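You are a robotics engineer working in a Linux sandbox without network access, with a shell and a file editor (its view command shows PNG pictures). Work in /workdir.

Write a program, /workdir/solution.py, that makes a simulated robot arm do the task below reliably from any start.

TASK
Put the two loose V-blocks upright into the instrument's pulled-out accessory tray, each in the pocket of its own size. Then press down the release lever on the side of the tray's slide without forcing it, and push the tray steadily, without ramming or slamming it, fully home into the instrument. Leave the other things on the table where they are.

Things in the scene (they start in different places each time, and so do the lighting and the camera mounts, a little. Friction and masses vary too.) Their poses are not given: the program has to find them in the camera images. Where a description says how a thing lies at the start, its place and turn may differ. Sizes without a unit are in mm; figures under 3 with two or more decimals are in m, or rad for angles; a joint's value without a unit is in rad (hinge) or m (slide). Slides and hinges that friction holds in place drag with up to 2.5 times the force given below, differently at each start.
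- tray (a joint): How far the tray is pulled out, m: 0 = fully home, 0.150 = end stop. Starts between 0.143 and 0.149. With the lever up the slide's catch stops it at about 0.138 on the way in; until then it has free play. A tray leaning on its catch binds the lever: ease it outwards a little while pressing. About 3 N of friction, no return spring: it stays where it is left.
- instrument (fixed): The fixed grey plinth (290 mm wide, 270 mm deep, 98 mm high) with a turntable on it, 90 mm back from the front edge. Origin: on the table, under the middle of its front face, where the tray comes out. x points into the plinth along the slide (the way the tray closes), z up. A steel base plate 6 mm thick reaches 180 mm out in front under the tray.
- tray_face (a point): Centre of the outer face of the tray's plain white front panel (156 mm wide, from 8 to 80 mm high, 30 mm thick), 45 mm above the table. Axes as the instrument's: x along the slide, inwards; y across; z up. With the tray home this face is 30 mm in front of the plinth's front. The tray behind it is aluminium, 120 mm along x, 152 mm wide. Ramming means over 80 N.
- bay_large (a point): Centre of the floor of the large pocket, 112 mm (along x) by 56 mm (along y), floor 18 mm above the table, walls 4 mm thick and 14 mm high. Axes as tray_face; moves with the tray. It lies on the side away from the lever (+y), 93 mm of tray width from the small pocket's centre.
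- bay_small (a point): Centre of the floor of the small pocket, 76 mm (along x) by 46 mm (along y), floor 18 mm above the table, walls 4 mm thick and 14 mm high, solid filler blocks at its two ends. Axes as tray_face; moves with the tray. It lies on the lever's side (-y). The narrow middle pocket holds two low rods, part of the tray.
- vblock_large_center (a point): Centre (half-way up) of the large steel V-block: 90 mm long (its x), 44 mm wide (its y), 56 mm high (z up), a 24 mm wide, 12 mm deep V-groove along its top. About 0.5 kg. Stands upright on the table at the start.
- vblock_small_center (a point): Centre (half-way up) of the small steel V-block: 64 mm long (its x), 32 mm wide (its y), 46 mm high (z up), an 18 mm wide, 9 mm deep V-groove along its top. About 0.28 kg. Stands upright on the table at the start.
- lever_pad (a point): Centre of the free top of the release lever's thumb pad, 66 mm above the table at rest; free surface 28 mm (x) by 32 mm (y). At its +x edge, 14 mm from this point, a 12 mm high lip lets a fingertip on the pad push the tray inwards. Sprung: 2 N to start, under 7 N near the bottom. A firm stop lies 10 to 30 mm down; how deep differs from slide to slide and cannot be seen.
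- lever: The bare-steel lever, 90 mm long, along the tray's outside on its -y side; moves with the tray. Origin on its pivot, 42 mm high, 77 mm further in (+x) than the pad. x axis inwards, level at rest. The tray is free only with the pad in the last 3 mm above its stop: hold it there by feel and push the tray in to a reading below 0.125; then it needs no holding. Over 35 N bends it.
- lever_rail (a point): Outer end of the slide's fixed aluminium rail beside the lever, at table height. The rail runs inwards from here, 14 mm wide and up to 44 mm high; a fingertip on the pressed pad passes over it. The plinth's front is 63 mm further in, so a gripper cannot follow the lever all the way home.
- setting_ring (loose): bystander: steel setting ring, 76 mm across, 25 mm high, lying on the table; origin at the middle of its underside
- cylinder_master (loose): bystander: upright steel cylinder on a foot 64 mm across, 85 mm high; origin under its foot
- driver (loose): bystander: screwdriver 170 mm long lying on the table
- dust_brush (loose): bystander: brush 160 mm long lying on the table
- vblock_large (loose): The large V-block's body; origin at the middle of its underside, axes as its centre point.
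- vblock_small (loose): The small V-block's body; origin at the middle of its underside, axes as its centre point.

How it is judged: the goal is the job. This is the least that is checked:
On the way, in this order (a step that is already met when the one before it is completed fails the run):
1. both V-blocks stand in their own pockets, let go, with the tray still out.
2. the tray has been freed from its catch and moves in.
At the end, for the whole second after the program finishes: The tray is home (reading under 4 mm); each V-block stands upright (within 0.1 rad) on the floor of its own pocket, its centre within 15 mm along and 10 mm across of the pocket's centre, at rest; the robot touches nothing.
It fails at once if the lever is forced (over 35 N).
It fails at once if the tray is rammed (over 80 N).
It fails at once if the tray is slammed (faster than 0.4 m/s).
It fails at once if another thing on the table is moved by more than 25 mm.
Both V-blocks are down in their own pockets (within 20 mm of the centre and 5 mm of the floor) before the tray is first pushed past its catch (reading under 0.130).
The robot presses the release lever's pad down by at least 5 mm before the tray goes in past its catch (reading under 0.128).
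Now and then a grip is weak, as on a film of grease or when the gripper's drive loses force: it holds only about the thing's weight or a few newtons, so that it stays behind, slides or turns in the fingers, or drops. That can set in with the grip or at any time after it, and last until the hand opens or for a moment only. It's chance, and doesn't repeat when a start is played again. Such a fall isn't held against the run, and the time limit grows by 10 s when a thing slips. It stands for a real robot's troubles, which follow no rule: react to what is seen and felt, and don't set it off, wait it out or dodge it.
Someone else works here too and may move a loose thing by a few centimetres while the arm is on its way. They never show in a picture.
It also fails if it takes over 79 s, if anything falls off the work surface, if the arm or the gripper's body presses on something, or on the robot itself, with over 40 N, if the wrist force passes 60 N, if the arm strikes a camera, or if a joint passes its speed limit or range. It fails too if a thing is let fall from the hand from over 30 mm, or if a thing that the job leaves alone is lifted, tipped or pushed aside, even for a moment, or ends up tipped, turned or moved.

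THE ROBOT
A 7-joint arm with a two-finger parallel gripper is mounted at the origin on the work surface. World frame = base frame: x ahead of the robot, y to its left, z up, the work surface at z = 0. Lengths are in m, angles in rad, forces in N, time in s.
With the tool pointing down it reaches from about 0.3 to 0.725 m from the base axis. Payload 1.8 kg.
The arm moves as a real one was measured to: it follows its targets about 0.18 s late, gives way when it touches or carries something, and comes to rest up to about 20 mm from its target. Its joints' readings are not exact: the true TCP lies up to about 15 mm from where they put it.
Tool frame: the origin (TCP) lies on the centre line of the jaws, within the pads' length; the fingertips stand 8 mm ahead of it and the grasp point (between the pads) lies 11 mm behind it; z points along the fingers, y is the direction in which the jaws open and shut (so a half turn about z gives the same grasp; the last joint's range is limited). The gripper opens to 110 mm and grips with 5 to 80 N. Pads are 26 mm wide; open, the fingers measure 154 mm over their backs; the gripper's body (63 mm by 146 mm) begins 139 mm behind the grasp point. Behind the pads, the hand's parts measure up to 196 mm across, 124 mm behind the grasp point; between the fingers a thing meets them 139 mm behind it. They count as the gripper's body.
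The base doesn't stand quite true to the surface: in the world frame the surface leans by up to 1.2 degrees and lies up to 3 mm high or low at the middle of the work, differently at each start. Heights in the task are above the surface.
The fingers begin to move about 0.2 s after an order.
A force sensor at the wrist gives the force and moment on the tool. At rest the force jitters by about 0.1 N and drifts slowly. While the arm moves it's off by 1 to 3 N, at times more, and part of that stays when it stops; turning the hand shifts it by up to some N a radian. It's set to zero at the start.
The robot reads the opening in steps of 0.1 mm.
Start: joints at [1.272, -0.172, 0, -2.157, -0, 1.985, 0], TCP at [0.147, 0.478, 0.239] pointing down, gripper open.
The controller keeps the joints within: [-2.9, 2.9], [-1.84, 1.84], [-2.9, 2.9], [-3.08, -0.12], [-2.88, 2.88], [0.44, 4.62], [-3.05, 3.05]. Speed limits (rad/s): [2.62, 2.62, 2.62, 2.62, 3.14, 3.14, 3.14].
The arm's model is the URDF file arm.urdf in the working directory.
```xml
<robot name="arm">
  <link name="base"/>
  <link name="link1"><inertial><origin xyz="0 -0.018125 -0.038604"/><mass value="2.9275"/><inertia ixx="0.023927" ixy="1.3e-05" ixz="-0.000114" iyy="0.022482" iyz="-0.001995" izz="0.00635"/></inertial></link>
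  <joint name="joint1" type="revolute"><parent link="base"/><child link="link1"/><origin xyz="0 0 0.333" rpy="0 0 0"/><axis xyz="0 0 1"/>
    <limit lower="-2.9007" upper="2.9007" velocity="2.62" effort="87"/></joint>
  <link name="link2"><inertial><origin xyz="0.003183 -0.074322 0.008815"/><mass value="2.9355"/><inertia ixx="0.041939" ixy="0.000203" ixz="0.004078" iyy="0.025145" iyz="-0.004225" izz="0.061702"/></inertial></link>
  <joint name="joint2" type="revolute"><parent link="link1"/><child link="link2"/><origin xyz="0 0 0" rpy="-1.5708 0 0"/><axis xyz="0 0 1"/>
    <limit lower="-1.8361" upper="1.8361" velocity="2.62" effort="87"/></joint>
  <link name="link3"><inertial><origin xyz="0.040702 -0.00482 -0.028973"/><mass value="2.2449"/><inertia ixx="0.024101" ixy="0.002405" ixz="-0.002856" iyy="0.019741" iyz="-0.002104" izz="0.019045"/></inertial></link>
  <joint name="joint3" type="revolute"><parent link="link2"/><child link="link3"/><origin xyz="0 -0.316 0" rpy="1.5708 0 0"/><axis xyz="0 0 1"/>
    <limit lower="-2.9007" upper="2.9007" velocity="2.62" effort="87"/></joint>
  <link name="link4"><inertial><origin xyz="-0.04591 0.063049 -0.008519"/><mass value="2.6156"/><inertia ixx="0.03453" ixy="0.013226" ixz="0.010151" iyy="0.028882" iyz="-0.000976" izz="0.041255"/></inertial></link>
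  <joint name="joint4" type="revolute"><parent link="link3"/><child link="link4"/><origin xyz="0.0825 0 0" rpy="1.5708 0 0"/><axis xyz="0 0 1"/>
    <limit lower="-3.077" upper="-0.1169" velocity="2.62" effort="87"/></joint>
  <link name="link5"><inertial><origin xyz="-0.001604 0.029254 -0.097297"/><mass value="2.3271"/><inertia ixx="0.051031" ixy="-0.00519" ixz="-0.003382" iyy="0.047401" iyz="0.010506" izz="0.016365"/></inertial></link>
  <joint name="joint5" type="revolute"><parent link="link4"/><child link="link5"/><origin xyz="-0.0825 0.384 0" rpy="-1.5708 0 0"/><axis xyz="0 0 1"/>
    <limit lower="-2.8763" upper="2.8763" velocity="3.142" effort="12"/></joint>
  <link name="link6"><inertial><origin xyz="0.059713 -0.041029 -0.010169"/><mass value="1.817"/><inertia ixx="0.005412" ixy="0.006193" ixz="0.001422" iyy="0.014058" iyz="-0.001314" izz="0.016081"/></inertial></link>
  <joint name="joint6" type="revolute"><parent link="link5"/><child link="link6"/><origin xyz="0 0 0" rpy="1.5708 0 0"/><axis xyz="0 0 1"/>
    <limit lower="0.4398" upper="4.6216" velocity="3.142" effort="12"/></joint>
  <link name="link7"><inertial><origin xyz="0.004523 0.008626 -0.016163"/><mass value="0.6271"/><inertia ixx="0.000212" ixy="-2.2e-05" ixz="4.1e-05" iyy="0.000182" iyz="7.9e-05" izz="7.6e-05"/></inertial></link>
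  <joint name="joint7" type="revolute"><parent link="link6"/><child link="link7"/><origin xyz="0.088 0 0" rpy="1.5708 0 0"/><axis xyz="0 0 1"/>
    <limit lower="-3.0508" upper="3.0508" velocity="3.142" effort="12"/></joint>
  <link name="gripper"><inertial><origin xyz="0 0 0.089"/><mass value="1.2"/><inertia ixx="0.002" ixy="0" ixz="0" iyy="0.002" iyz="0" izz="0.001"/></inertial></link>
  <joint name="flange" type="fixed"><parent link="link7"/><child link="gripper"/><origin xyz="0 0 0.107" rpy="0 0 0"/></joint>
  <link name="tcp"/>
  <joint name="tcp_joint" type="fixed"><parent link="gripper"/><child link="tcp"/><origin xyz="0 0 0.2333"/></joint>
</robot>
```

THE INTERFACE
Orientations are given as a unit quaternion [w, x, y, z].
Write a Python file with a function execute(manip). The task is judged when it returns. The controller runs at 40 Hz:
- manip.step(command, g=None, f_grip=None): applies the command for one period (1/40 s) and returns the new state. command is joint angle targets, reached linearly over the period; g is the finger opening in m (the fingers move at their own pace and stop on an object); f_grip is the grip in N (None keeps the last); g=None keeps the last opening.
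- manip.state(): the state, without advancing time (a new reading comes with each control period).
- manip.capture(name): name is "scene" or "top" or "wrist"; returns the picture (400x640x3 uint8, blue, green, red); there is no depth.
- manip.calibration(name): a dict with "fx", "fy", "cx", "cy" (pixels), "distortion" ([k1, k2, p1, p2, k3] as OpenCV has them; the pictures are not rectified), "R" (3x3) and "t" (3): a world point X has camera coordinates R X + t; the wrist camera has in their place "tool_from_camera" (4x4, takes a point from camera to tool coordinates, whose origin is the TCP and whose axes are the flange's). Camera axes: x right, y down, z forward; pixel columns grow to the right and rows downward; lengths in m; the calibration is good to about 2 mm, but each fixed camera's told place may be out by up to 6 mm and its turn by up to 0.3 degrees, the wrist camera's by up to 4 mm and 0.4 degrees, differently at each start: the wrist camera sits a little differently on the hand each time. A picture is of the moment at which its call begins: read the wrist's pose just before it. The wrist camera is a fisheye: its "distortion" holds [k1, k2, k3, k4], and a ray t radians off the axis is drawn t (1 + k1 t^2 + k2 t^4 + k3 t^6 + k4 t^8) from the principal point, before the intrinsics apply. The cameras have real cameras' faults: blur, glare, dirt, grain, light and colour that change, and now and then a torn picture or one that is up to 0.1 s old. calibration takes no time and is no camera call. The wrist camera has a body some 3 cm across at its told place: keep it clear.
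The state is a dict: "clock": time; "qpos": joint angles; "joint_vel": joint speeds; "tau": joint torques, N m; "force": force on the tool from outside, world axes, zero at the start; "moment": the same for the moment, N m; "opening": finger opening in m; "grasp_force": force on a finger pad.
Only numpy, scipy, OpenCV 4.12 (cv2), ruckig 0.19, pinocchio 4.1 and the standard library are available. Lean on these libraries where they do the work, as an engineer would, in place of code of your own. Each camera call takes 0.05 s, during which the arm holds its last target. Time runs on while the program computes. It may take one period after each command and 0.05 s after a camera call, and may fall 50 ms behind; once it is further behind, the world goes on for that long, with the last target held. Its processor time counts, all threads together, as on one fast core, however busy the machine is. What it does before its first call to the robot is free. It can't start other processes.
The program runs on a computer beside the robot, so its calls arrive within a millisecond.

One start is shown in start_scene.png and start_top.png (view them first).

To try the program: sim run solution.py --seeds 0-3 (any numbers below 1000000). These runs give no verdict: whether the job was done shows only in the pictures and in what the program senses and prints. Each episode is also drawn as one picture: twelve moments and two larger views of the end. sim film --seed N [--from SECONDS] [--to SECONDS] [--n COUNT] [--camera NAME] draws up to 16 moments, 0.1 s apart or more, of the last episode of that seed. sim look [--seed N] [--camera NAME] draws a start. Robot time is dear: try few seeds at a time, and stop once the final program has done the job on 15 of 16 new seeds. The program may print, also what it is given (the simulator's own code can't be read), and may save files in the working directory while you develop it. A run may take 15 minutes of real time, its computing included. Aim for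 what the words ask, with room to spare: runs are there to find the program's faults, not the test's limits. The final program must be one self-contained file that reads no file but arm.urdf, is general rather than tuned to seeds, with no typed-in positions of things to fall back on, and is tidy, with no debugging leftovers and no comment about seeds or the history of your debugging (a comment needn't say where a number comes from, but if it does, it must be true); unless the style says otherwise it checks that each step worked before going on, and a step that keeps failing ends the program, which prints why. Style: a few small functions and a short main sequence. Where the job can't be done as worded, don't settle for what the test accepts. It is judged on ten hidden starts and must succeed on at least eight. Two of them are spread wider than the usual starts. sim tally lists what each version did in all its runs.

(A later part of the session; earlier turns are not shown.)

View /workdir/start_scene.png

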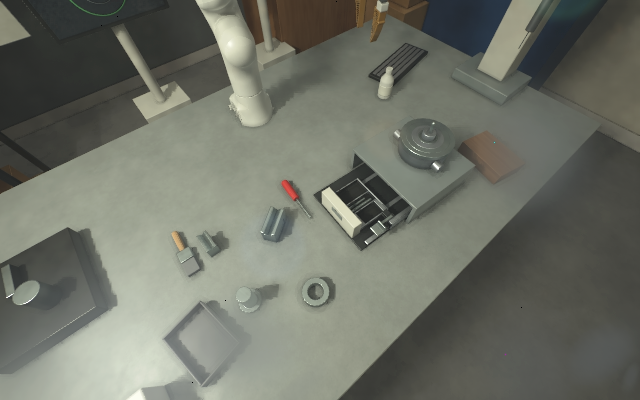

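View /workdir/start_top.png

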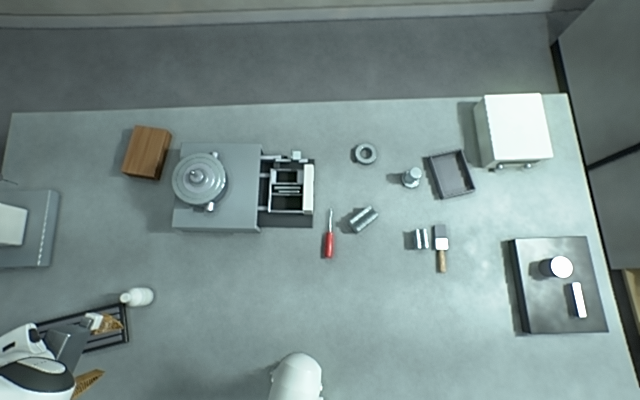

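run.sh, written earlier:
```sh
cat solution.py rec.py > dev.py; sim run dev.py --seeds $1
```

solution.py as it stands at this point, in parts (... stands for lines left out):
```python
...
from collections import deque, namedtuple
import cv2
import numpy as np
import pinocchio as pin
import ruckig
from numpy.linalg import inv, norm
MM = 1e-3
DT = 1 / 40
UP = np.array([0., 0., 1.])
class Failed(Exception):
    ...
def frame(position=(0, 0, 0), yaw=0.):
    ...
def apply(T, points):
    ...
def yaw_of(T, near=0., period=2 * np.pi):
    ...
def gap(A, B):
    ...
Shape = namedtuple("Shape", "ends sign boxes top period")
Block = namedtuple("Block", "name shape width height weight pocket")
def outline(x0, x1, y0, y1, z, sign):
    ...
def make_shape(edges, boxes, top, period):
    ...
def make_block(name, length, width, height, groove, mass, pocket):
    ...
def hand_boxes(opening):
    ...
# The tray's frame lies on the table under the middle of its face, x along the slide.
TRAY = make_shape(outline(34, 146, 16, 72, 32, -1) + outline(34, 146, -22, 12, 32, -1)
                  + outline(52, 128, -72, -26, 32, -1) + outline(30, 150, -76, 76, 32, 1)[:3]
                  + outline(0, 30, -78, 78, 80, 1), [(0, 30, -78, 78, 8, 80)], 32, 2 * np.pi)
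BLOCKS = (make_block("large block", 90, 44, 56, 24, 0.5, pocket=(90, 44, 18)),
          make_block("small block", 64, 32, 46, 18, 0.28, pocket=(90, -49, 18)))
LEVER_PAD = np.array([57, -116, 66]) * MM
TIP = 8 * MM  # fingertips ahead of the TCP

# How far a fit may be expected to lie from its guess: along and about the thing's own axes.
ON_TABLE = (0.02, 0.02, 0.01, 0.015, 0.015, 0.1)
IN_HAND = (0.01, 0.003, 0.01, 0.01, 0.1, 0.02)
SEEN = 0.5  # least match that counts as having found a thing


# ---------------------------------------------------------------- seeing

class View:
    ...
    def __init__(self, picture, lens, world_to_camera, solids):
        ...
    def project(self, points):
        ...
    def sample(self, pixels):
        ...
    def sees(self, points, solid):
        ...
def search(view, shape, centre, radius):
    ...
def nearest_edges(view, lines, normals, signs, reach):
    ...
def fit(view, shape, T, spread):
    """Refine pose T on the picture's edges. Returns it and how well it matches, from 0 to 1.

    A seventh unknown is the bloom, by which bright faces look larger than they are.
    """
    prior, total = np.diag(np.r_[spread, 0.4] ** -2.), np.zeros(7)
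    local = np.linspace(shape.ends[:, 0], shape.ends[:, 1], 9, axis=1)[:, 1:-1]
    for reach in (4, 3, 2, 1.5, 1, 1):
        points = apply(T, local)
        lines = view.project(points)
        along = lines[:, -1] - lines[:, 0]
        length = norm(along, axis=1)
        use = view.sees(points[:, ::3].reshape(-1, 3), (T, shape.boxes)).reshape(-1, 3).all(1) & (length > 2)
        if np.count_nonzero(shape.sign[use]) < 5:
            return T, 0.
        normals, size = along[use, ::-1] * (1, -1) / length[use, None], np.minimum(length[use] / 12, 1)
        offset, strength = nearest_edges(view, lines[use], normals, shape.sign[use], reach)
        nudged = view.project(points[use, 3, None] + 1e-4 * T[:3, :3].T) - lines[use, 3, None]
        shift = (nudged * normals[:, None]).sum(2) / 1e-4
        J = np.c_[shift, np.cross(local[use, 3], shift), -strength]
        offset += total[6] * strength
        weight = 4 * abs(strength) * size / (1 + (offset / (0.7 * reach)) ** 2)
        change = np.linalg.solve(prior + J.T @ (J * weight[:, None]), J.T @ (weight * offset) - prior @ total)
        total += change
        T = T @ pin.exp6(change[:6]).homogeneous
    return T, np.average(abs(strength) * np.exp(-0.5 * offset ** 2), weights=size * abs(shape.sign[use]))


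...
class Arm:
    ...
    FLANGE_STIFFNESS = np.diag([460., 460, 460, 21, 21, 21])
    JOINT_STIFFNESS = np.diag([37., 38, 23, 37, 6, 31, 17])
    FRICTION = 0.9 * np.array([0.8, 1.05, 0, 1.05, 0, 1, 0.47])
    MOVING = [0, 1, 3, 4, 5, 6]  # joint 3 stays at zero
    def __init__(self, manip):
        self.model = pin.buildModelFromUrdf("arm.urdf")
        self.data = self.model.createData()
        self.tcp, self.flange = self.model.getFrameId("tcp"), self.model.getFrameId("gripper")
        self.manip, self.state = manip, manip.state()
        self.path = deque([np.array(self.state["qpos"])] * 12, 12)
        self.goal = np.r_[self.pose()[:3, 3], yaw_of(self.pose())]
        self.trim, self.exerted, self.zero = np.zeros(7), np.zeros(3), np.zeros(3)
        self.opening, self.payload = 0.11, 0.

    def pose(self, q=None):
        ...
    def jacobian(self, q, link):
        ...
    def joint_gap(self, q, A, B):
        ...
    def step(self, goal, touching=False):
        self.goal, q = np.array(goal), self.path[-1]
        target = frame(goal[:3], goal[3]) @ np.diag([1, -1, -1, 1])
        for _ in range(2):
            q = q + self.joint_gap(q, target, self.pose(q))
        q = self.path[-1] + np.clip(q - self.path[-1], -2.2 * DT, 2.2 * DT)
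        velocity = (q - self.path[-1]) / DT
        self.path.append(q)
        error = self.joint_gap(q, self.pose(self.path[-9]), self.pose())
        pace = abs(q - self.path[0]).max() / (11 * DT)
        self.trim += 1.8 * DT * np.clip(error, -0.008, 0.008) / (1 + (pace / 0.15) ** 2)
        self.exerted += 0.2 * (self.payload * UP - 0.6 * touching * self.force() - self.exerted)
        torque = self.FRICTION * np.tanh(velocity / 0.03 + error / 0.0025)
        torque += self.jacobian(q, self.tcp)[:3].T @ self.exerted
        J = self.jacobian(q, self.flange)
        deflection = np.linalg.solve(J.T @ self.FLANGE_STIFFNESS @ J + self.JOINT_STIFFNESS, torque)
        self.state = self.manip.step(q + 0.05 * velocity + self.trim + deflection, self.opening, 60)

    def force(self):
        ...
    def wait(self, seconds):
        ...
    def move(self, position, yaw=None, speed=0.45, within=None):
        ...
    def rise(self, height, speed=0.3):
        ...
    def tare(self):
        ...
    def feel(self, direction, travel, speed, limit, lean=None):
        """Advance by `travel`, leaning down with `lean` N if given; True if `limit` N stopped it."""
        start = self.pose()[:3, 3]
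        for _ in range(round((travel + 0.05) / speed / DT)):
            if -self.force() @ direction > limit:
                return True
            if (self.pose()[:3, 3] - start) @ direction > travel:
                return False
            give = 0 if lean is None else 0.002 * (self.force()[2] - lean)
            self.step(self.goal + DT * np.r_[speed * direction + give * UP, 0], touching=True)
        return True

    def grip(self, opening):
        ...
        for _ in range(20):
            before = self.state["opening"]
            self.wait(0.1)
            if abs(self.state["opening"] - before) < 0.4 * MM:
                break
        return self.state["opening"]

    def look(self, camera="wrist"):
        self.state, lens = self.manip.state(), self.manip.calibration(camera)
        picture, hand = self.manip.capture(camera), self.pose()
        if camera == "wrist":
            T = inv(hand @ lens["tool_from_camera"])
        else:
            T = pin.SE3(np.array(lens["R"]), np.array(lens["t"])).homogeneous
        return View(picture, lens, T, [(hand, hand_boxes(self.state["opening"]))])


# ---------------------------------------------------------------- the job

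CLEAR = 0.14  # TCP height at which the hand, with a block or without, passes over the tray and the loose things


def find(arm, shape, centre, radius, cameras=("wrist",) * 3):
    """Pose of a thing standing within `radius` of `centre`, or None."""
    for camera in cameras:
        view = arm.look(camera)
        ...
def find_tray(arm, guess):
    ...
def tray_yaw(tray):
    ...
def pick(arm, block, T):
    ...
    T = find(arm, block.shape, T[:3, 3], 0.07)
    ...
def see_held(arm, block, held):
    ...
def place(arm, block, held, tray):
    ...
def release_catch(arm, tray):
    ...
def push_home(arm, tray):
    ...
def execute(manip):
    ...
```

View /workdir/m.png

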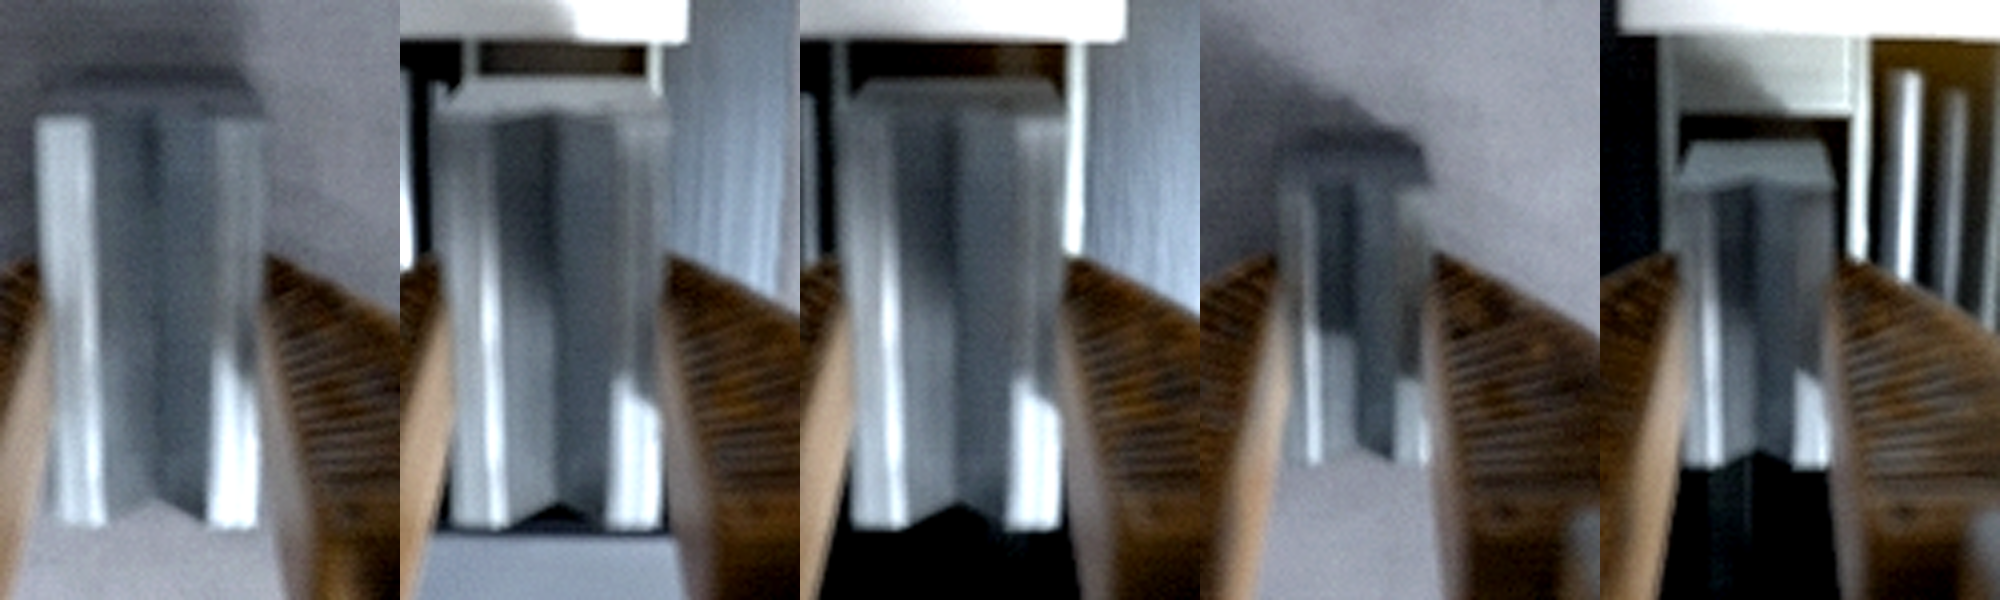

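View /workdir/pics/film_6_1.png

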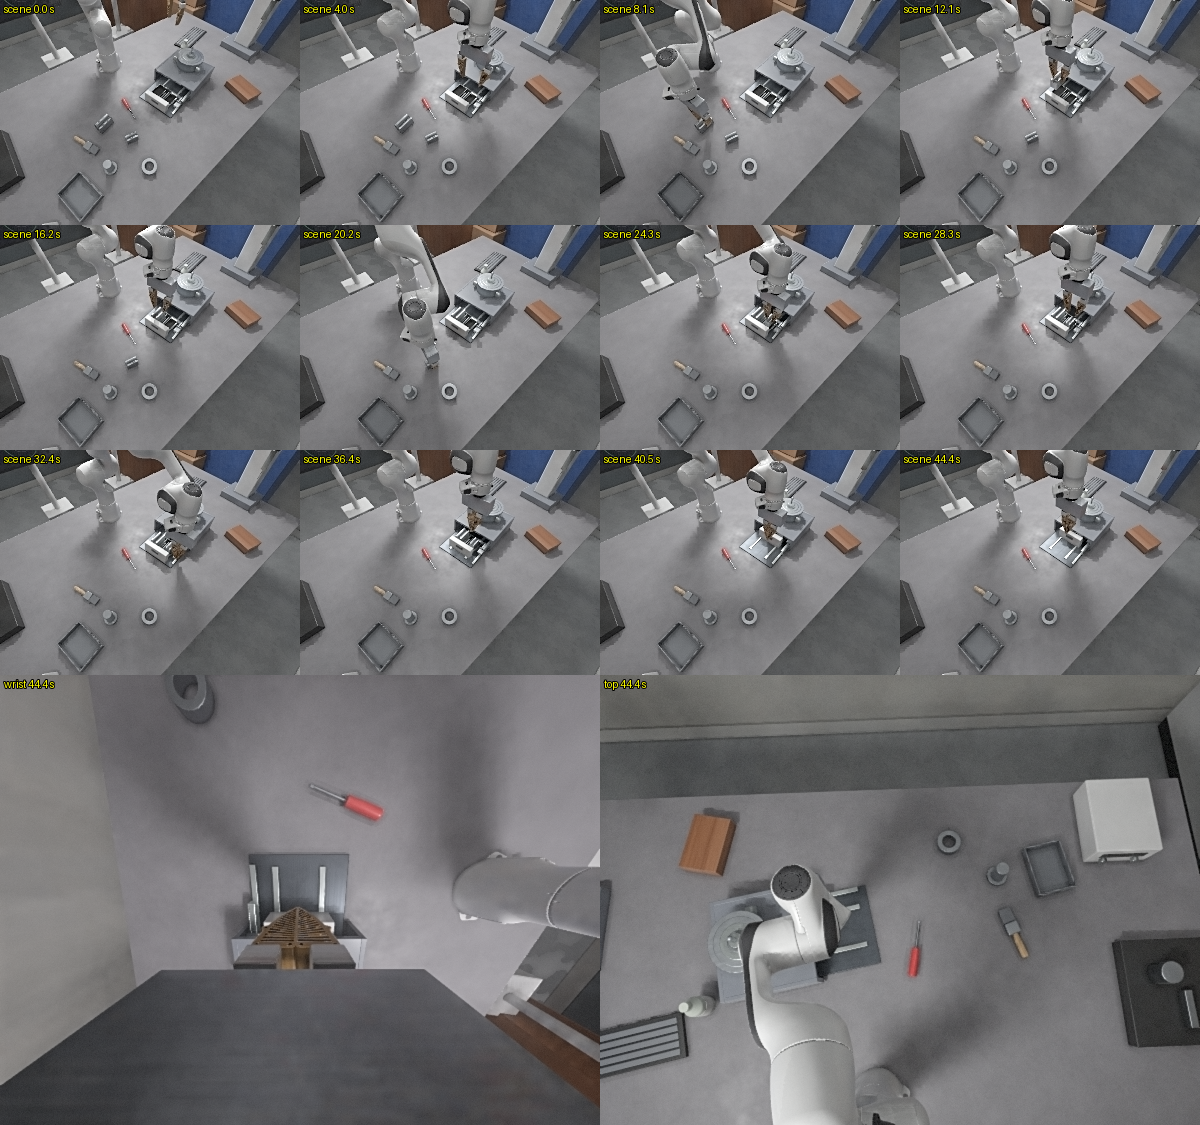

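```bash
cd /workdir; python3 - <<'E'
s=open('solution.py').read()
s=s.replace("self.trim += 1.8 * DT * np.clip(error, -0.008, 0.008) / (1 + (pace / 0.15) ** 2)",
"if not touching:\n            self.trim += 1.8 * DT * np.clip(error, -0.008, 0.008) / (1 + (pace / 0.15) ** 2)")
s=s.replace("0.002 * (self.force()[2] - lean)","0.003 * (self.force()[2] - lean)")
s=s.replace("""self.opening, 60)
""","""self.opening, 70)
        if self.held and self.state["opening"] < self.held.width - 5 * MM:
            self.held = None
            raise Failed("it slipped out of the fingers")
""")
s=s.replace("self.opening, self.payload = 0.11, 0.","self.opening, self.held = OPEN, None")
s=s.replace("        self.exerted += 0.2 * (self.payload * UP","        weight = self.held.weight if self.held else 0\n        self.exerted += 0.2 * (weight * UP")
s=s.replace("TIP = 8 * MM  # fingertips ahead of the TCP","TIP = 8 * MM  # fingertips ahead of the TCP\nOPEN = 110 * MM")
s=s.replace("IN_HAND = (0.01, 0.003, 0.01, 0.01, 0.1, 0.02)","IN_HAND = (0.001, 0.004, 0.001, 0.003, 0.005, 0.02)")
s=s[:s.index("CLEAR = 0.14")]+'''CLEAR = 0.15  # TCP height at which the hand, with a block or without, passes over the tray and the loose things


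def find(arm, shape, centre, radius, cameras=("wrist",) * 3, solids=()):
    """Pose of a thing standing within `radius` of `centre`, or None."""
    for camera in cameras:
        view = arm.look(camera, solids)
        T, score = search(view, shape, centre, radius)
        T, match = fit(view, shape, T, ON_TABLE)
        print(f"{arm.state['clock']:.1f} find {camera} {score:.2f} {match:.2f}", (T[:3, 3] / MM).round(1), round(yaw_of(T), 3))
        if score > 0.4 and score + match > 1.1:
            return T
    return None


def need(found, why):
    if found is None:
        raise Failed(why)
    return found


class Tray:
    """Where the tray is, and which blocks stand in it."""

    def __init__(self, T):
        self.T, self.stowed = T, []

    def at(self, point):
        return apply(self.T, point)

    def local(self, point):
        return apply(inv(self.T), point)

    def hand_yaw(self):
        """Jaws across the slide, camera away from the plinth."""
        return yaw_of(self.T, np.pi) - np.pi

    def solids(self):
        return [(self.T @ frame(block.pocket), block.shape.boxes) for block in self.stowed]

    def survey(self, arm):
        arm.rise(CLEAR)
        arm.move(self.at((0.125, -0.02, CLEAR + 0.01)), self.hand_yaw(), within=0.01)
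        self.T = need(find(arm, TRAY, self.T[:3, 3], 0.05, solids=self.solids()), "the tray is not to be seen")

    def update(self, view):
        T, match = fit(view, TRAY, self.T, ON_TABLE)
        print(f"   tray {match:.2f}", (T[:3, 3] / MM).round(1), round(yaw_of(T), 3))
        if match > 0.55:
            self.T = T


def pick(arm, block, T):
    arm.opening = OPEN
    yaw = yaw_of(T, np.arctan2(T[1, 3], T[0, 3]) - 1, np.pi)
    arm.rise(CLEAR)
    arm.move(np.r_[T[:2, 3], CLEAR], yaw, within=0.01)
    T = need(find(arm, block.shape, T[:3, 3], 0.07), "it is not where it was")
    arm.opening = block.width + 0.024
    for _ in range(4):
        yaw = yaw_of(T, yaw, np.pi)
        arm.move(T[:3, 3] + (block.height + 0.03) * UP, yaw, within=3 * MM)
        before, T = T, need(find(arm, block.shape, T[:3, 3], 0.05), "it is not under the fingers")
        if norm((T - before)[:2, 3]) < 5 * MM:
            break
    arm.tare()
    arm.move(np.r_[T[:2, 3], arm.goal[2]], yaw_of(T, yaw, np.pi))
    if arm.feel(-UP, arm.pose()[2, 3] - (T[2, 3] + 0.022 + TIP) - 0.012, 0.07, 6):
        raise Failed("the fingers met something on the way down")
    arm.wait(0.15)
    held = (inv(arm.pose()) @ T)[:3, 3]
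    width = arm.grip(block.width - 0.012)
    if abs(width - block.width) > 4.5 * MM:
        raise Failed(f"the fingers closed to {width / MM:.0f} mm")
    arm.held = block
    print("grasp", width, arm.state["grasp_force"], (held / MM).round(1))
    return frame(held * (1, 0, 1)) @ np.diag([1, -1, -1, 1])


def place(arm, block, grasp, tray):
    arm.rise(CLEAR, 0.2)
    held = grasp
    for height, within in ((CLEAR - 0.05, 0.01), (0.03, 3 * MM), (0.024, 1.5 * MM)):
        yaw = tray.hand_yaw() + yaw_of(held)
        offset = apply(frame(yaw=yaw), held[:3, 3] * (1, -1, -1))
        arm.move(tray.at(block.pocket) + height * UP - offset, yaw, 0.3, within)
        view = arm.look(solids=tray.solids())
        T, match = fit(view, block.shape._replace(sign=0 * block.shape.sign), arm.pose() @ grasp, IN_HAND)
        held = inv(arm.pose()) @ T
        view.solids.append((T, block.shape.boxes))
        tray.update(view)
        print(f"{arm.state['clock']:.1f} held {match:.2f}", (held[:3, 3] / MM).round(1), round(yaw_of(held), 3), ((tray.local(T[:3, 3]) - block.pocket) / MM).round(1))
    arm.tare()
    above = lambda: tray.local((arm.pose() @ held)[:3, 3]) - block.pocket
    touched = arm.feel(-UP, above()[2] + 0.012, 0.025, block.weight + 2)
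    print("down", touched, (above() / MM).round(1), arm.force().round(1))
    arm.held = None
    arm.move(arm.pose()[:3, 3])
    arm.grip(block.width + 0.018)
    arm.rise(0.11)


def stow(arm, block, T, tray):
    for _ in range(4):
        try:
            place(arm, block, pick(arm, block, T), tray)
        except Failed as why:
            print(f"{arm.state['clock']:.1f} {block.name}: {why}")
        arm.opening = OPEN
        arm.rise(CLEAR)
        arm.wait(0.4)
        T = find(arm, block.shape, np.r_[arm.goal[:2], 0.018 if tray.local(arm.goal[:3])[0] > 0 else 0], 0.08)
        need(T, f"the {block.name} is lost")
        off = tray.local(T[:3, 3]) - block.pocket
        print("seated?", (off / MM).round(1))
        if (abs(off) < 0.011).all():
            return tray.stowed.append(block)
    raise Failed(f"the {block.name} does not get into its pocket")


def release_catch(arm, tray):
    inwards, start = tray.T[:3, 0], tray.T
    arm.opening = 0
    pad = LEVER_PAD + (-4 * MM, 0, TIP)
    arm.move(tray.at(pad) + 0.045 * UP, tray.hand_yaw(), within=0.01)
    tray.update(arm.look(solids=tray.solids()))
    arm.move(tray.at(pad) + 0.008 * UP, within=2 * MM)
    arm.tare()
    r = arm.feel(-UP - 0.2 * inwards, 0.05, 0.022, 11)
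    print(f"{arm.state['clock']:.1f} pressed", r, (tray.local(arm.pose()[:3, 3]) / MM).round(1), arm.force().round(1))
    r = arm.feel(inwards, 0.033, 0.025, 20, lean=15)
    print(f"{arm.state['clock']:.1f} pushed", r, (tray.local(arm.pose()[:3, 3]) / MM).round(1), arm.force().round(1))
    arm.move(np.r_[arm.pose()[:2, 3], CLEAR], speed=0.15)
    tray.T = tray.T @ frame((0.03, 0, 0))
    tray.survey(arm)
    print("moved", (inv(start) @ tray.T)[:3, 3])


def push_home(arm, tray):
    inwards = tray.T[:3, 0]
    arm.move(tray.at((-0.03, 0, CLEAR - 0.02)))
    arm.move(tray.at((-0.03, 0, 0.06)), within=0.004)
    arm.tare()
    r = arm.feel(inwards, 0.11, 0.06, 22) or arm.feel(inwards, 0.06, 0.03, 22)
    print(f"{arm.state['clock']:.1f} home", r, (tray.local(arm.pose()[:3, 3]) / MM).round(1), arm.force().round(1))
    arm.move(arm.pose()[:3, 3] - 0.03 * inwards, speed=0.1)
    arm.rise(CLEAR)
    arm.wait(0.4)
    arm.look()


def execute(manip):
    cv2.setNumThreads(1)
    arm = Arm(manip)
    try:
        tray = Tray(find(arm, TRAY, (0.5, 0, 0), 0.3, ("top", "top", "scene")))
        places = [find(arm, b.shape, tray.at((-0.2, 0, 0)), 0.27, ("top", "top", "scene")) for b in BLOCKS]
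        arm.move(np.r_[0.42, tray.T[1, 3] + 0.1, 0.24], 0)
        tray.survey(arm)
        for block, T in zip(BLOCKS, places):
            stow(arm, block, T, tray)
        release_catch(arm, tray)
        push_home(arm, tray)
    except Failed as why:
        print("Stopped:", why)
'''
s=s.replace('def look(self, camera="wrist"):','def look(self, camera="wrist", solids=()):').replace('hand_boxes(self.state["opening"]))])','hand_boxes(self.state["opening"])), *solids])')
s=s.replace("if np.count_nonzero(shape.sign[use]) < 5:","if use.sum() < 8:").replace("weights=size * abs(shape.sign[use]))","weights=size * (abs(shape.sign[use]) + 0.01))")
open('solution.py','w').write(s)
E
time sh run.sh 2-5
```

```text
seed 2: ran (49.35 s, 1.62 s of it while the program computed)
  peaks (forces smoothed over 0.04 s; joint_speed as a share of its limit): {'wrist_N': 23.78, 'joint_speed': 0.71}; upsets: ['vblock_large was moved 19 mm at 5.7 s']
  printed:
    0.0 find top 0.52 0.89 [578.3 -42.8   3.7] 1.411
    0.6 find top 0.65 0.79 [ 5.942e+02 -2.196e+02  1.000e-01] 0.678
    0.8 find top 0.74 0.84 [ 416.2 -204.5    0.5] 2.919
    4.4 find wrist 0.84 0.80 [578.4 -52.2   5.6] 1.428
    6.5 find wrist 0.72 0.75 [ 607.2 -239.2   -3. ] 0.703
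    7.6 find wrist 0.58 0.62 [ 606.2 -237.1   -1.8] 0.699
    grasp 0.04182 69.98710066096464 [-1.6  0.  32.2]
       tray 0.78 [577.2 -49.9   5.3] 1.431
    12.0 held 0.54 [-0.6  0.8 31.7] 0.011 [-1.6 -1.8 96.7]
       tray 0.78 [576.9 -46.7   4.5] 1.43
    13.1 held 0.55 [-0.7  0.7 31.9] 0.003 [-2.3 -1.7 27.4]
       tray 0.79 [577.1 -47.    4.9] 1.43
    13.9 held 0.50 [-1.1  0.6 31.9] -0.003 [ 1.1 -0.2 25.2]
    down True [ 1.8 -1.2 -3.8] [-4.4  1.9 14.1]
    17.8 find wrist 0.72 0.85 [546.9  46.5  21.9] 1.429
    seated? [-1.7 -1.  -0.9]
    19.7 find wrist 0.74 0.77 [ 407.5 -216.4   -1.8] 2.928
    20.8 find wrist 0.67 0.66 [ 4.084e+02 -2.134e+02 -4.000e-01] 2.918
    grasp 0.029643000000000003 69.96699317969615 [ 0.7 -1.3 31.3]
       tray 0.70 [577.  -52.5   5.1] 1.425
    25.2 held 0.59 [ 0.6  0.7 31.1] -0.003 [ 6.5  2.1 96.7]
       tray 0.78 [577.8 -50.2   5.6] 1.43
    26.3 held 0.63 [ 0.1  0.7 30.9] 0.002 [-2.6 -0.9 26.6]
       tray 0.78 [577.6 -50.6   5.3] 1.429
    27.6 held 0.64 [ 0.1  0.7 31. ] 0.003 [-1.  -0.1 25.8]
    down True [-0.9  0.9 -0.6] [-4.   0.2 14.1]
    31.3 find wrist 0.75 0.84 [637.5  28.8  22.2] 1.43
    seated? [-3.   0.6 -1.6]
       tray 0.77 [575.3 -54.4   3.9] 1.424
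    36.0 pressed True [  44.8 -117.9   42. ] [-1.7  1.1 11.2]
    38.1 pushed False [  78.3 -119.    41.9] [ -5.4 -12.1  15.2]
    40.5 find wrist 0.46 0.72 [584.  -16.8   6.8] 1.425
    moved [ 0.03435474 -0.00158193  0.00149992]
    45.9 home True [97.2 -3.8 64.1] [ -1.7 -22.5   2.7]
    saved d/r2_8536.pkl
seed 3: ran (48.25 s, 1.48 s of it while the program computed)
  peaks (forces smoothed over 0.04 s; joint_speed as a share of its limit): {'wrist_N': 23.69, 'joint_speed': 0.69}; upsets: ['vblock_large was moved 25 mm at 3.2 s']
  printed:
    0.0 find top 0.53 0.86 [ 5.972e+02 -8.140e+01 -1.000e-01] 1.608
    0.5 find top 0.73 0.84 [ 530.3 -169.    -1.3] 2.974
    0.7 find top 0.64 0.77 [ 446.9 -237.3    1.1] 1.045
    4.3 find wrist 0.80 0.83 [604.3 -89.6   6.2] 1.626
    6.5 find wrist 0.72 0.84 [ 5.173e+02 -1.565e+02  1.000e-01] 2.989
    7.6 find wrist 0.64 0.74 [ 518.5 -154.     0.6] 2.987
    grasp 0.041697000000000005 69.96820692489564 [ 2.4 -0.6 33.7]
       tray 0.82 [602.6 -86.9   6.8] 1.628
    12.0 held 0.58 [-0.1 -0.2 33.4] -0.009 [ 1.4 -2.6 96.5]
       tray 0.80 [602.2 -84.    5.8] 1.631
    13.1 held 0.46 [ 1.2  0.3 33.5] -0.034 [-3.  -1.3 27.3]
       tray 0.83 [602.6 -84.3   5.8] 1.63
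    13.8 held 0.42 [ 0.5  0.9 33.6] -0.024 [ 0.3  0.2 25.9]
    down True [ 1.   0.1 -1.4] [-3.9 -2.8 11.7]
    17.7 find wrist 0.87 0.86 [552.1   3.7  17.5] 1.594
    seated? [ 0.8  0.9 -4.8]
    19.2 find wrist 0.72 0.82 [ 447.8 -243.8   -5.9] 1.095
    20.4 find wrist 0.72 0.79 [ 448.7 -241.8   -4.5] 1.103
    grasp 0.029643000000000003 69.81931309095671 [-1.  -1.3 31.4]
       tray 0.85 [602.9 -91.7   6.1] 1.622
    24.6 held 0.63 [-1.3 -0.2 30.8] 0.006 [  6.8  -2.2 100.2]
       tray 0.84 [603.6 -86.2   5.5] 1.629
    25.7 held 0.64 [-1.7 -0.4 30.9] 0.003 [-3.9 -1.8 25.2]
       tray 0.81 [603.4 -87.1   4.7] 1.628
    26.3 held 0.61 [-1.4 -0.4 30.7] -0.001 [ 0.4 -1.3 27.5]
    down True [ 0.4 -0.5 -3.7] [-2.8  2.3  8.8]
    30.3 find wrist 0.77 0.87 [646.4   2.7  24.5] 1.625
    seated? [-2.7  0.3 -0. ]
       tray 0.82 [602.1 -91.8   3.5] 1.625
    34.8 pressed True [  46.1 -116.4   47.7] [-2.   2.  10.8]
    36.9 pushed False [  79.4 -118.4   48.1] [-5.  -9.6 14.9]
    39.1 find wrist 0.46 0.71 [603.2 -55.1   7.3] 1.625
    moved [ 0.03193682 -0.00181077  0.00249763]
    44.8 home True [104.1  -4.8  62.7] [  2.5 -22.    3.8]
    saved d/r1_8535.pkl
seed 4: ran (57.69 s, 1.17 s of it while the program computed)
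  peaks (forces smoothed over 0.04 s; joint_speed as a share of its limit): {'wrist_N': 14.01, 'joint_speed': 0.71}
  printed:
    0.0 find top 0.57 0.90 [532.6 -63.3  -3.8] 1.399
    0.5 find top 0.72 0.87 [ 458.9 -282.3   -5.9] 2.891
    0.7 find top 0.65 0.77 [ 631.6 -145.9   -3.2] 0.204
    4.4 find wrist 0.78 0.82 [544.1 -73.9   2.8] 1.43
    6.7 find wrist 0.78 0.79 [ 458.9 -290.8   -5. ] 2.934
    7.7 find wrist 0.80 0.77 [ 462.2 -289.5    0.9] 2.937
    grasp 0.041943 69.72425654622839 [ 0.1 -1.3 32.7]
       tray 0.82 [542.9 -71.1   3.6] 1.43
    12.3 held 0.51 [ 1.7  0.  32.7] -0.001 [-4.2  0.8 94.2]
       tray 0.80 [542.6 -67.6   3.2] 1.432
    13.4 held 0.60 [ 1.7 -0.  32.7] -0.006 [-3.7 -0.8 26. ]
       tray 0.81 [542.9 -68.1   3.4] 1.433
    14.2 held 0.59 [ 1.8 -0.1 32.8] -0.004 [-0.4 -0.1 25.7]
    down True [ 0.3 -0.4 -4.3] [-2.5  0.9  7.1]
    18.4 find wrist 0.66 0.63 [547.2  20.7  -1.7] 1.43
    seated? [ -1.5 -36.1 -22.8]
    19.3 find wrist 0.70 0.54 [546.8  17.   24.4] 1.429
    20.2 find wrist 0.73 0.58 [543.7  11.3  33.6] 1.423
    21.0 find wrist 0.65 0.61 [510.1  15.8  38.6] 1.424
    21.9 find wrist 0.62 0.42 [510.9  16.3  40.2] 1.446
    21.9 find wrist 0.62 0.51 [511.9  15.9  41.7] 1.43
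    grasp 0.041328000000000004 69.89582430571318 [-0.8 -0.3 34. ]
       tray 0.82 [542.9 -70.5   4.2] 1.433
    25.1 held 0.43 [-0.2  0.4 34.4] -0.016 [ 1.4  1.7 96.4]
       tray 0.83 [542.8 -67.7   3.1] 1.433
    26.1 held 0.53 [-0.4  0.7 34.2] -0.012 [-1.5 -1.  28.9]
       tray 0.82 [542.6 -67.1   3.1] 1.432
    27.8 held 0.56 [-0.1  1.  33.8] 0.003 [-2.   1.1 24.3]
    down True [-2.3 -0.9 18.2] [-5.7 -1.7 16.4]
    30.8 find wrist 0.79 0.80 [514.7  34.8  20.2] 1.407
    seated? [ 7.1 -2.1 -1.9]
    32.9 find wrist 0.70 0.81 [ 633.8 -157.9   -5.7] 0.237
    34.0 find wrist 0.70 0.79 [ 6.357e+02 -1.549e+02 -1.000e-01] 0.24
    grasp 0.029766 69.80582258155891 [ 1.8 -0.6 31.8]
       tray 0.80 [542.4 -75.9   4.2] 1.427
    38.6 held 0.53 [ 2.   0.2 31.1] 0.001 [ 6.9  2.5 98.7]
       tray 0.77 [542.8 -71.6   3.3] 1.431
    39.7 held 0.63 [ 2.   0.2 30.9] -0.001 [-2.9 -1.2 26.9]
       tray 0.79 [543.  -72.    3.9] 1.432
    40.5 held 0.63 [ 2.3  0.3 31.1] -0.003 [-0.1  0.3 24.9]
    down True [ 0.2  0.4 -2.8] [-2.1  2.7  7.2]
    44.3 find wrist 0.70 0.18 [569.1  -5.1  34. ] 2.072
    44.4 find wrist 0.71 0.80 [601.7  -5.3  22.5] 1.425
    seated? [-15.9  -0.1   0.6]
    45.2 find wrist 0.71 0.43 [566.6 -10.2  27.4] 0.834
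    46.5 find wrist 0.66 0.38 [547.    3.2  22.4] 0.801
    46.6 find wrist 0.66 0.34 [550.5   7.9  11.1] 0.84
    46.6 find wrist 0.65 0.37 [547.2   3.   21.1] 0.785
    46.6 small block: it is not under the fingers
    47.7 find wrist 0.86 0.80 [557.2  -2.7  19.6] 1.424
    seated? [-19.5  44.4  -2. ]
    49.0 find wrist 0.84 0.83 [561.7  -1.5  12.3] 1.422
    50.1 find wrist 0.75 0.77 [562.7   2.9   5. ] 1.423
    51.0 small block: the fingers met something on the way down
    52.2 find wrist 0.76 0.54 [538.2   9.9  11.5] 1.414
    seated? [-9.6 65.1 -9.9]
    53.1 find wrist 0.84 0.86 [561.6   2.7  13. ] 1.424
    54.2 find wrist 0.72 0.74 [562.5   1.1   8.3] 1.424
    55.0 small block: the fingers met something on the way down
    56.3 find wrist 0.76 0.68 [576.5   0.6  15.1] 1.433
    seated? [-13.5  25.8  -6.6]
    Stopped: the small block does not get into its pocket
    saved d/r3_8534.pkl
seed 5: ran (56.28 s, 2.48 s of it while the program computed)
  peaks (forces smoothed over 0.04 s; joint_speed as a share of its limit): {'wrist_N': 20.48, 'joint_speed': 0.68}
  printed:
    0.0 find top 0.67 0.90 [484.4 -46.8   0.8] 1.477
    0.5 find top 0.57 0.69 [ 508.8 -338.5   -3.4] 2.423
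    0.7 find top 0.61 0.81 [ 6.423e+02 -2.269e+02 -3.000e-01] 0.21
    4.3 find wrist 0.73 0.81 [492.2 -58.5   2.7] 1.506
    6.7 find wrist 0.59 0.69 [ 510.2 -350.1  -10.4] 2.455
    7.8 find wrist 0.52 0.60 [ 511.8 -348.    -9.7] 2.456
    grasp 0.04182 69.9801262238907 [ 0.6 -1.7 32.6]
    10.5 large block: it slipped out of the fingers
    10.9 find wrist 0.51 0.66 [ 533.7 -367.8  -11.4] 2.01
    seated? [-395.8 -105.4  -34.9]
    12.2 find wrist 0.68 0.71 [ 530.4 -364.5  -16.8] 2.008
    13.3 find wrist 0.70 0.73 [ 533.5 -365.    -9.1] 2.016
    grasp 0.041328000000000004 69.99246518708333 [ 0.  -2.1 32.8]
       tray 0.80 [490.6 -57.2   2.6] 1.505
    18.1 held 0.65 [ 0.1  1.8 32.3] -0.006 [-0.5  2.7 95.6]
       tray 0.82 [490.5 -53.9   2. ] 1.509
    19.2 held 0.63 [-0.   1.7 32.7] -0.009 [-2.9 -1.4 27. ]
       tray 0.82 [490.7 -54.    2.5] 1.51
    19.9 held 0.62 [-0.3  1.6 32.9] -0.014 [ 0.5 -0.4 25. ]
    down True [ 0.9 -1.4 -5.8] [-4.9  0.5 16.1]
    23.9 find wrist 0.87 0.85 [453.1  37.3  16.9] 1.498
    seated? [-1.2 -1.  -3.3]
    25.9 find wrist 0.79 0.83 [ 648.3 -240.6   -1.6] 0.223
    27.1 find wrist 0.73 0.77 [ 648.2 -238.8   -2.7] 0.233
    grasp 0.031611 5.065675377845764 [ 0.8 -1.  32.8]
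    29.4 small block: it slipped out of the fingers
    30.5 find wrist 0.79 0.82 [ 648.9 -243.9   -3.6] 0.224
    seated? [-269.9 -120.5  -25.1]
    33.3 find wrist 0.68 0.81 [ 643.7 -242.8   -2.5] 0.222
    34.4 find wrist 0.57 0.66 [ 644.3 -240.4   -1.5] 0.222
    grasp 0.028536000000000002 69.98930819936504 [-2.3  1.7 31.3]
       tray 0.76 [490.8 -59.9   3.6] 1.505
    38.8 held 0.61 [-1.4  1.8 31.5] -0.001 [ 6.   1.7 97.4]
       tray 0.77 [490.9 -56.6   2.6] 1.509
    39.8 held 0.67 [-1.5  1.7 31.2] -0.005 [-1.6 -2.1 28.7]
       tray 0.79 [491.  -56.8   2.5] 1.508
    40.6 held 0.68 [-1.5  1.6 31.6] -0.002 [ 0.6 -0.4 25.4]
    down True [ 0.6 -1.2 -2.4] [-4.9 -0.6 15.4]
    44.5 find wrist 0.82 0.88 [546.7  28.7  18. ] 1.508
    seated? [-1.1 -1.3 -3.6]
       tray 0.75 [490.2 -59.9   2.3] 1.502
    49.0 pressed True [  47.2 -117.2   43.5] [-2.5  3.8 10.5]
    51.2 pushed False [  80.5 -118.    42.5] [ -4.5 -11.6  14.9]
    53.5 find wrist 0.45 0.64 [494.9 -26.3   4. ] 1.507
    54.0 find wrist 0.47 0.61 [494.3 -28.9   5.3] 1.502
    54.4 find wrist 0.48 0.62 [494.5 -27.7   4.5] 1.505
    Stopped: the tray is not to be seen
    saved d/r4_8540.pkl
seed 2 drawn, picture: /workdir/pics/film_10_2.png
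seed 3 drawn, picture: /workdir/pics/film_10_3.png
seed 4 drawn, picture: /workdir/pics/film_10_4.png
seed 5 drawn, picture: /workdir/pics/film_10_5.png
4 run

real	1m25.177s
user	0m0.042s
sys	0m0.004s
```

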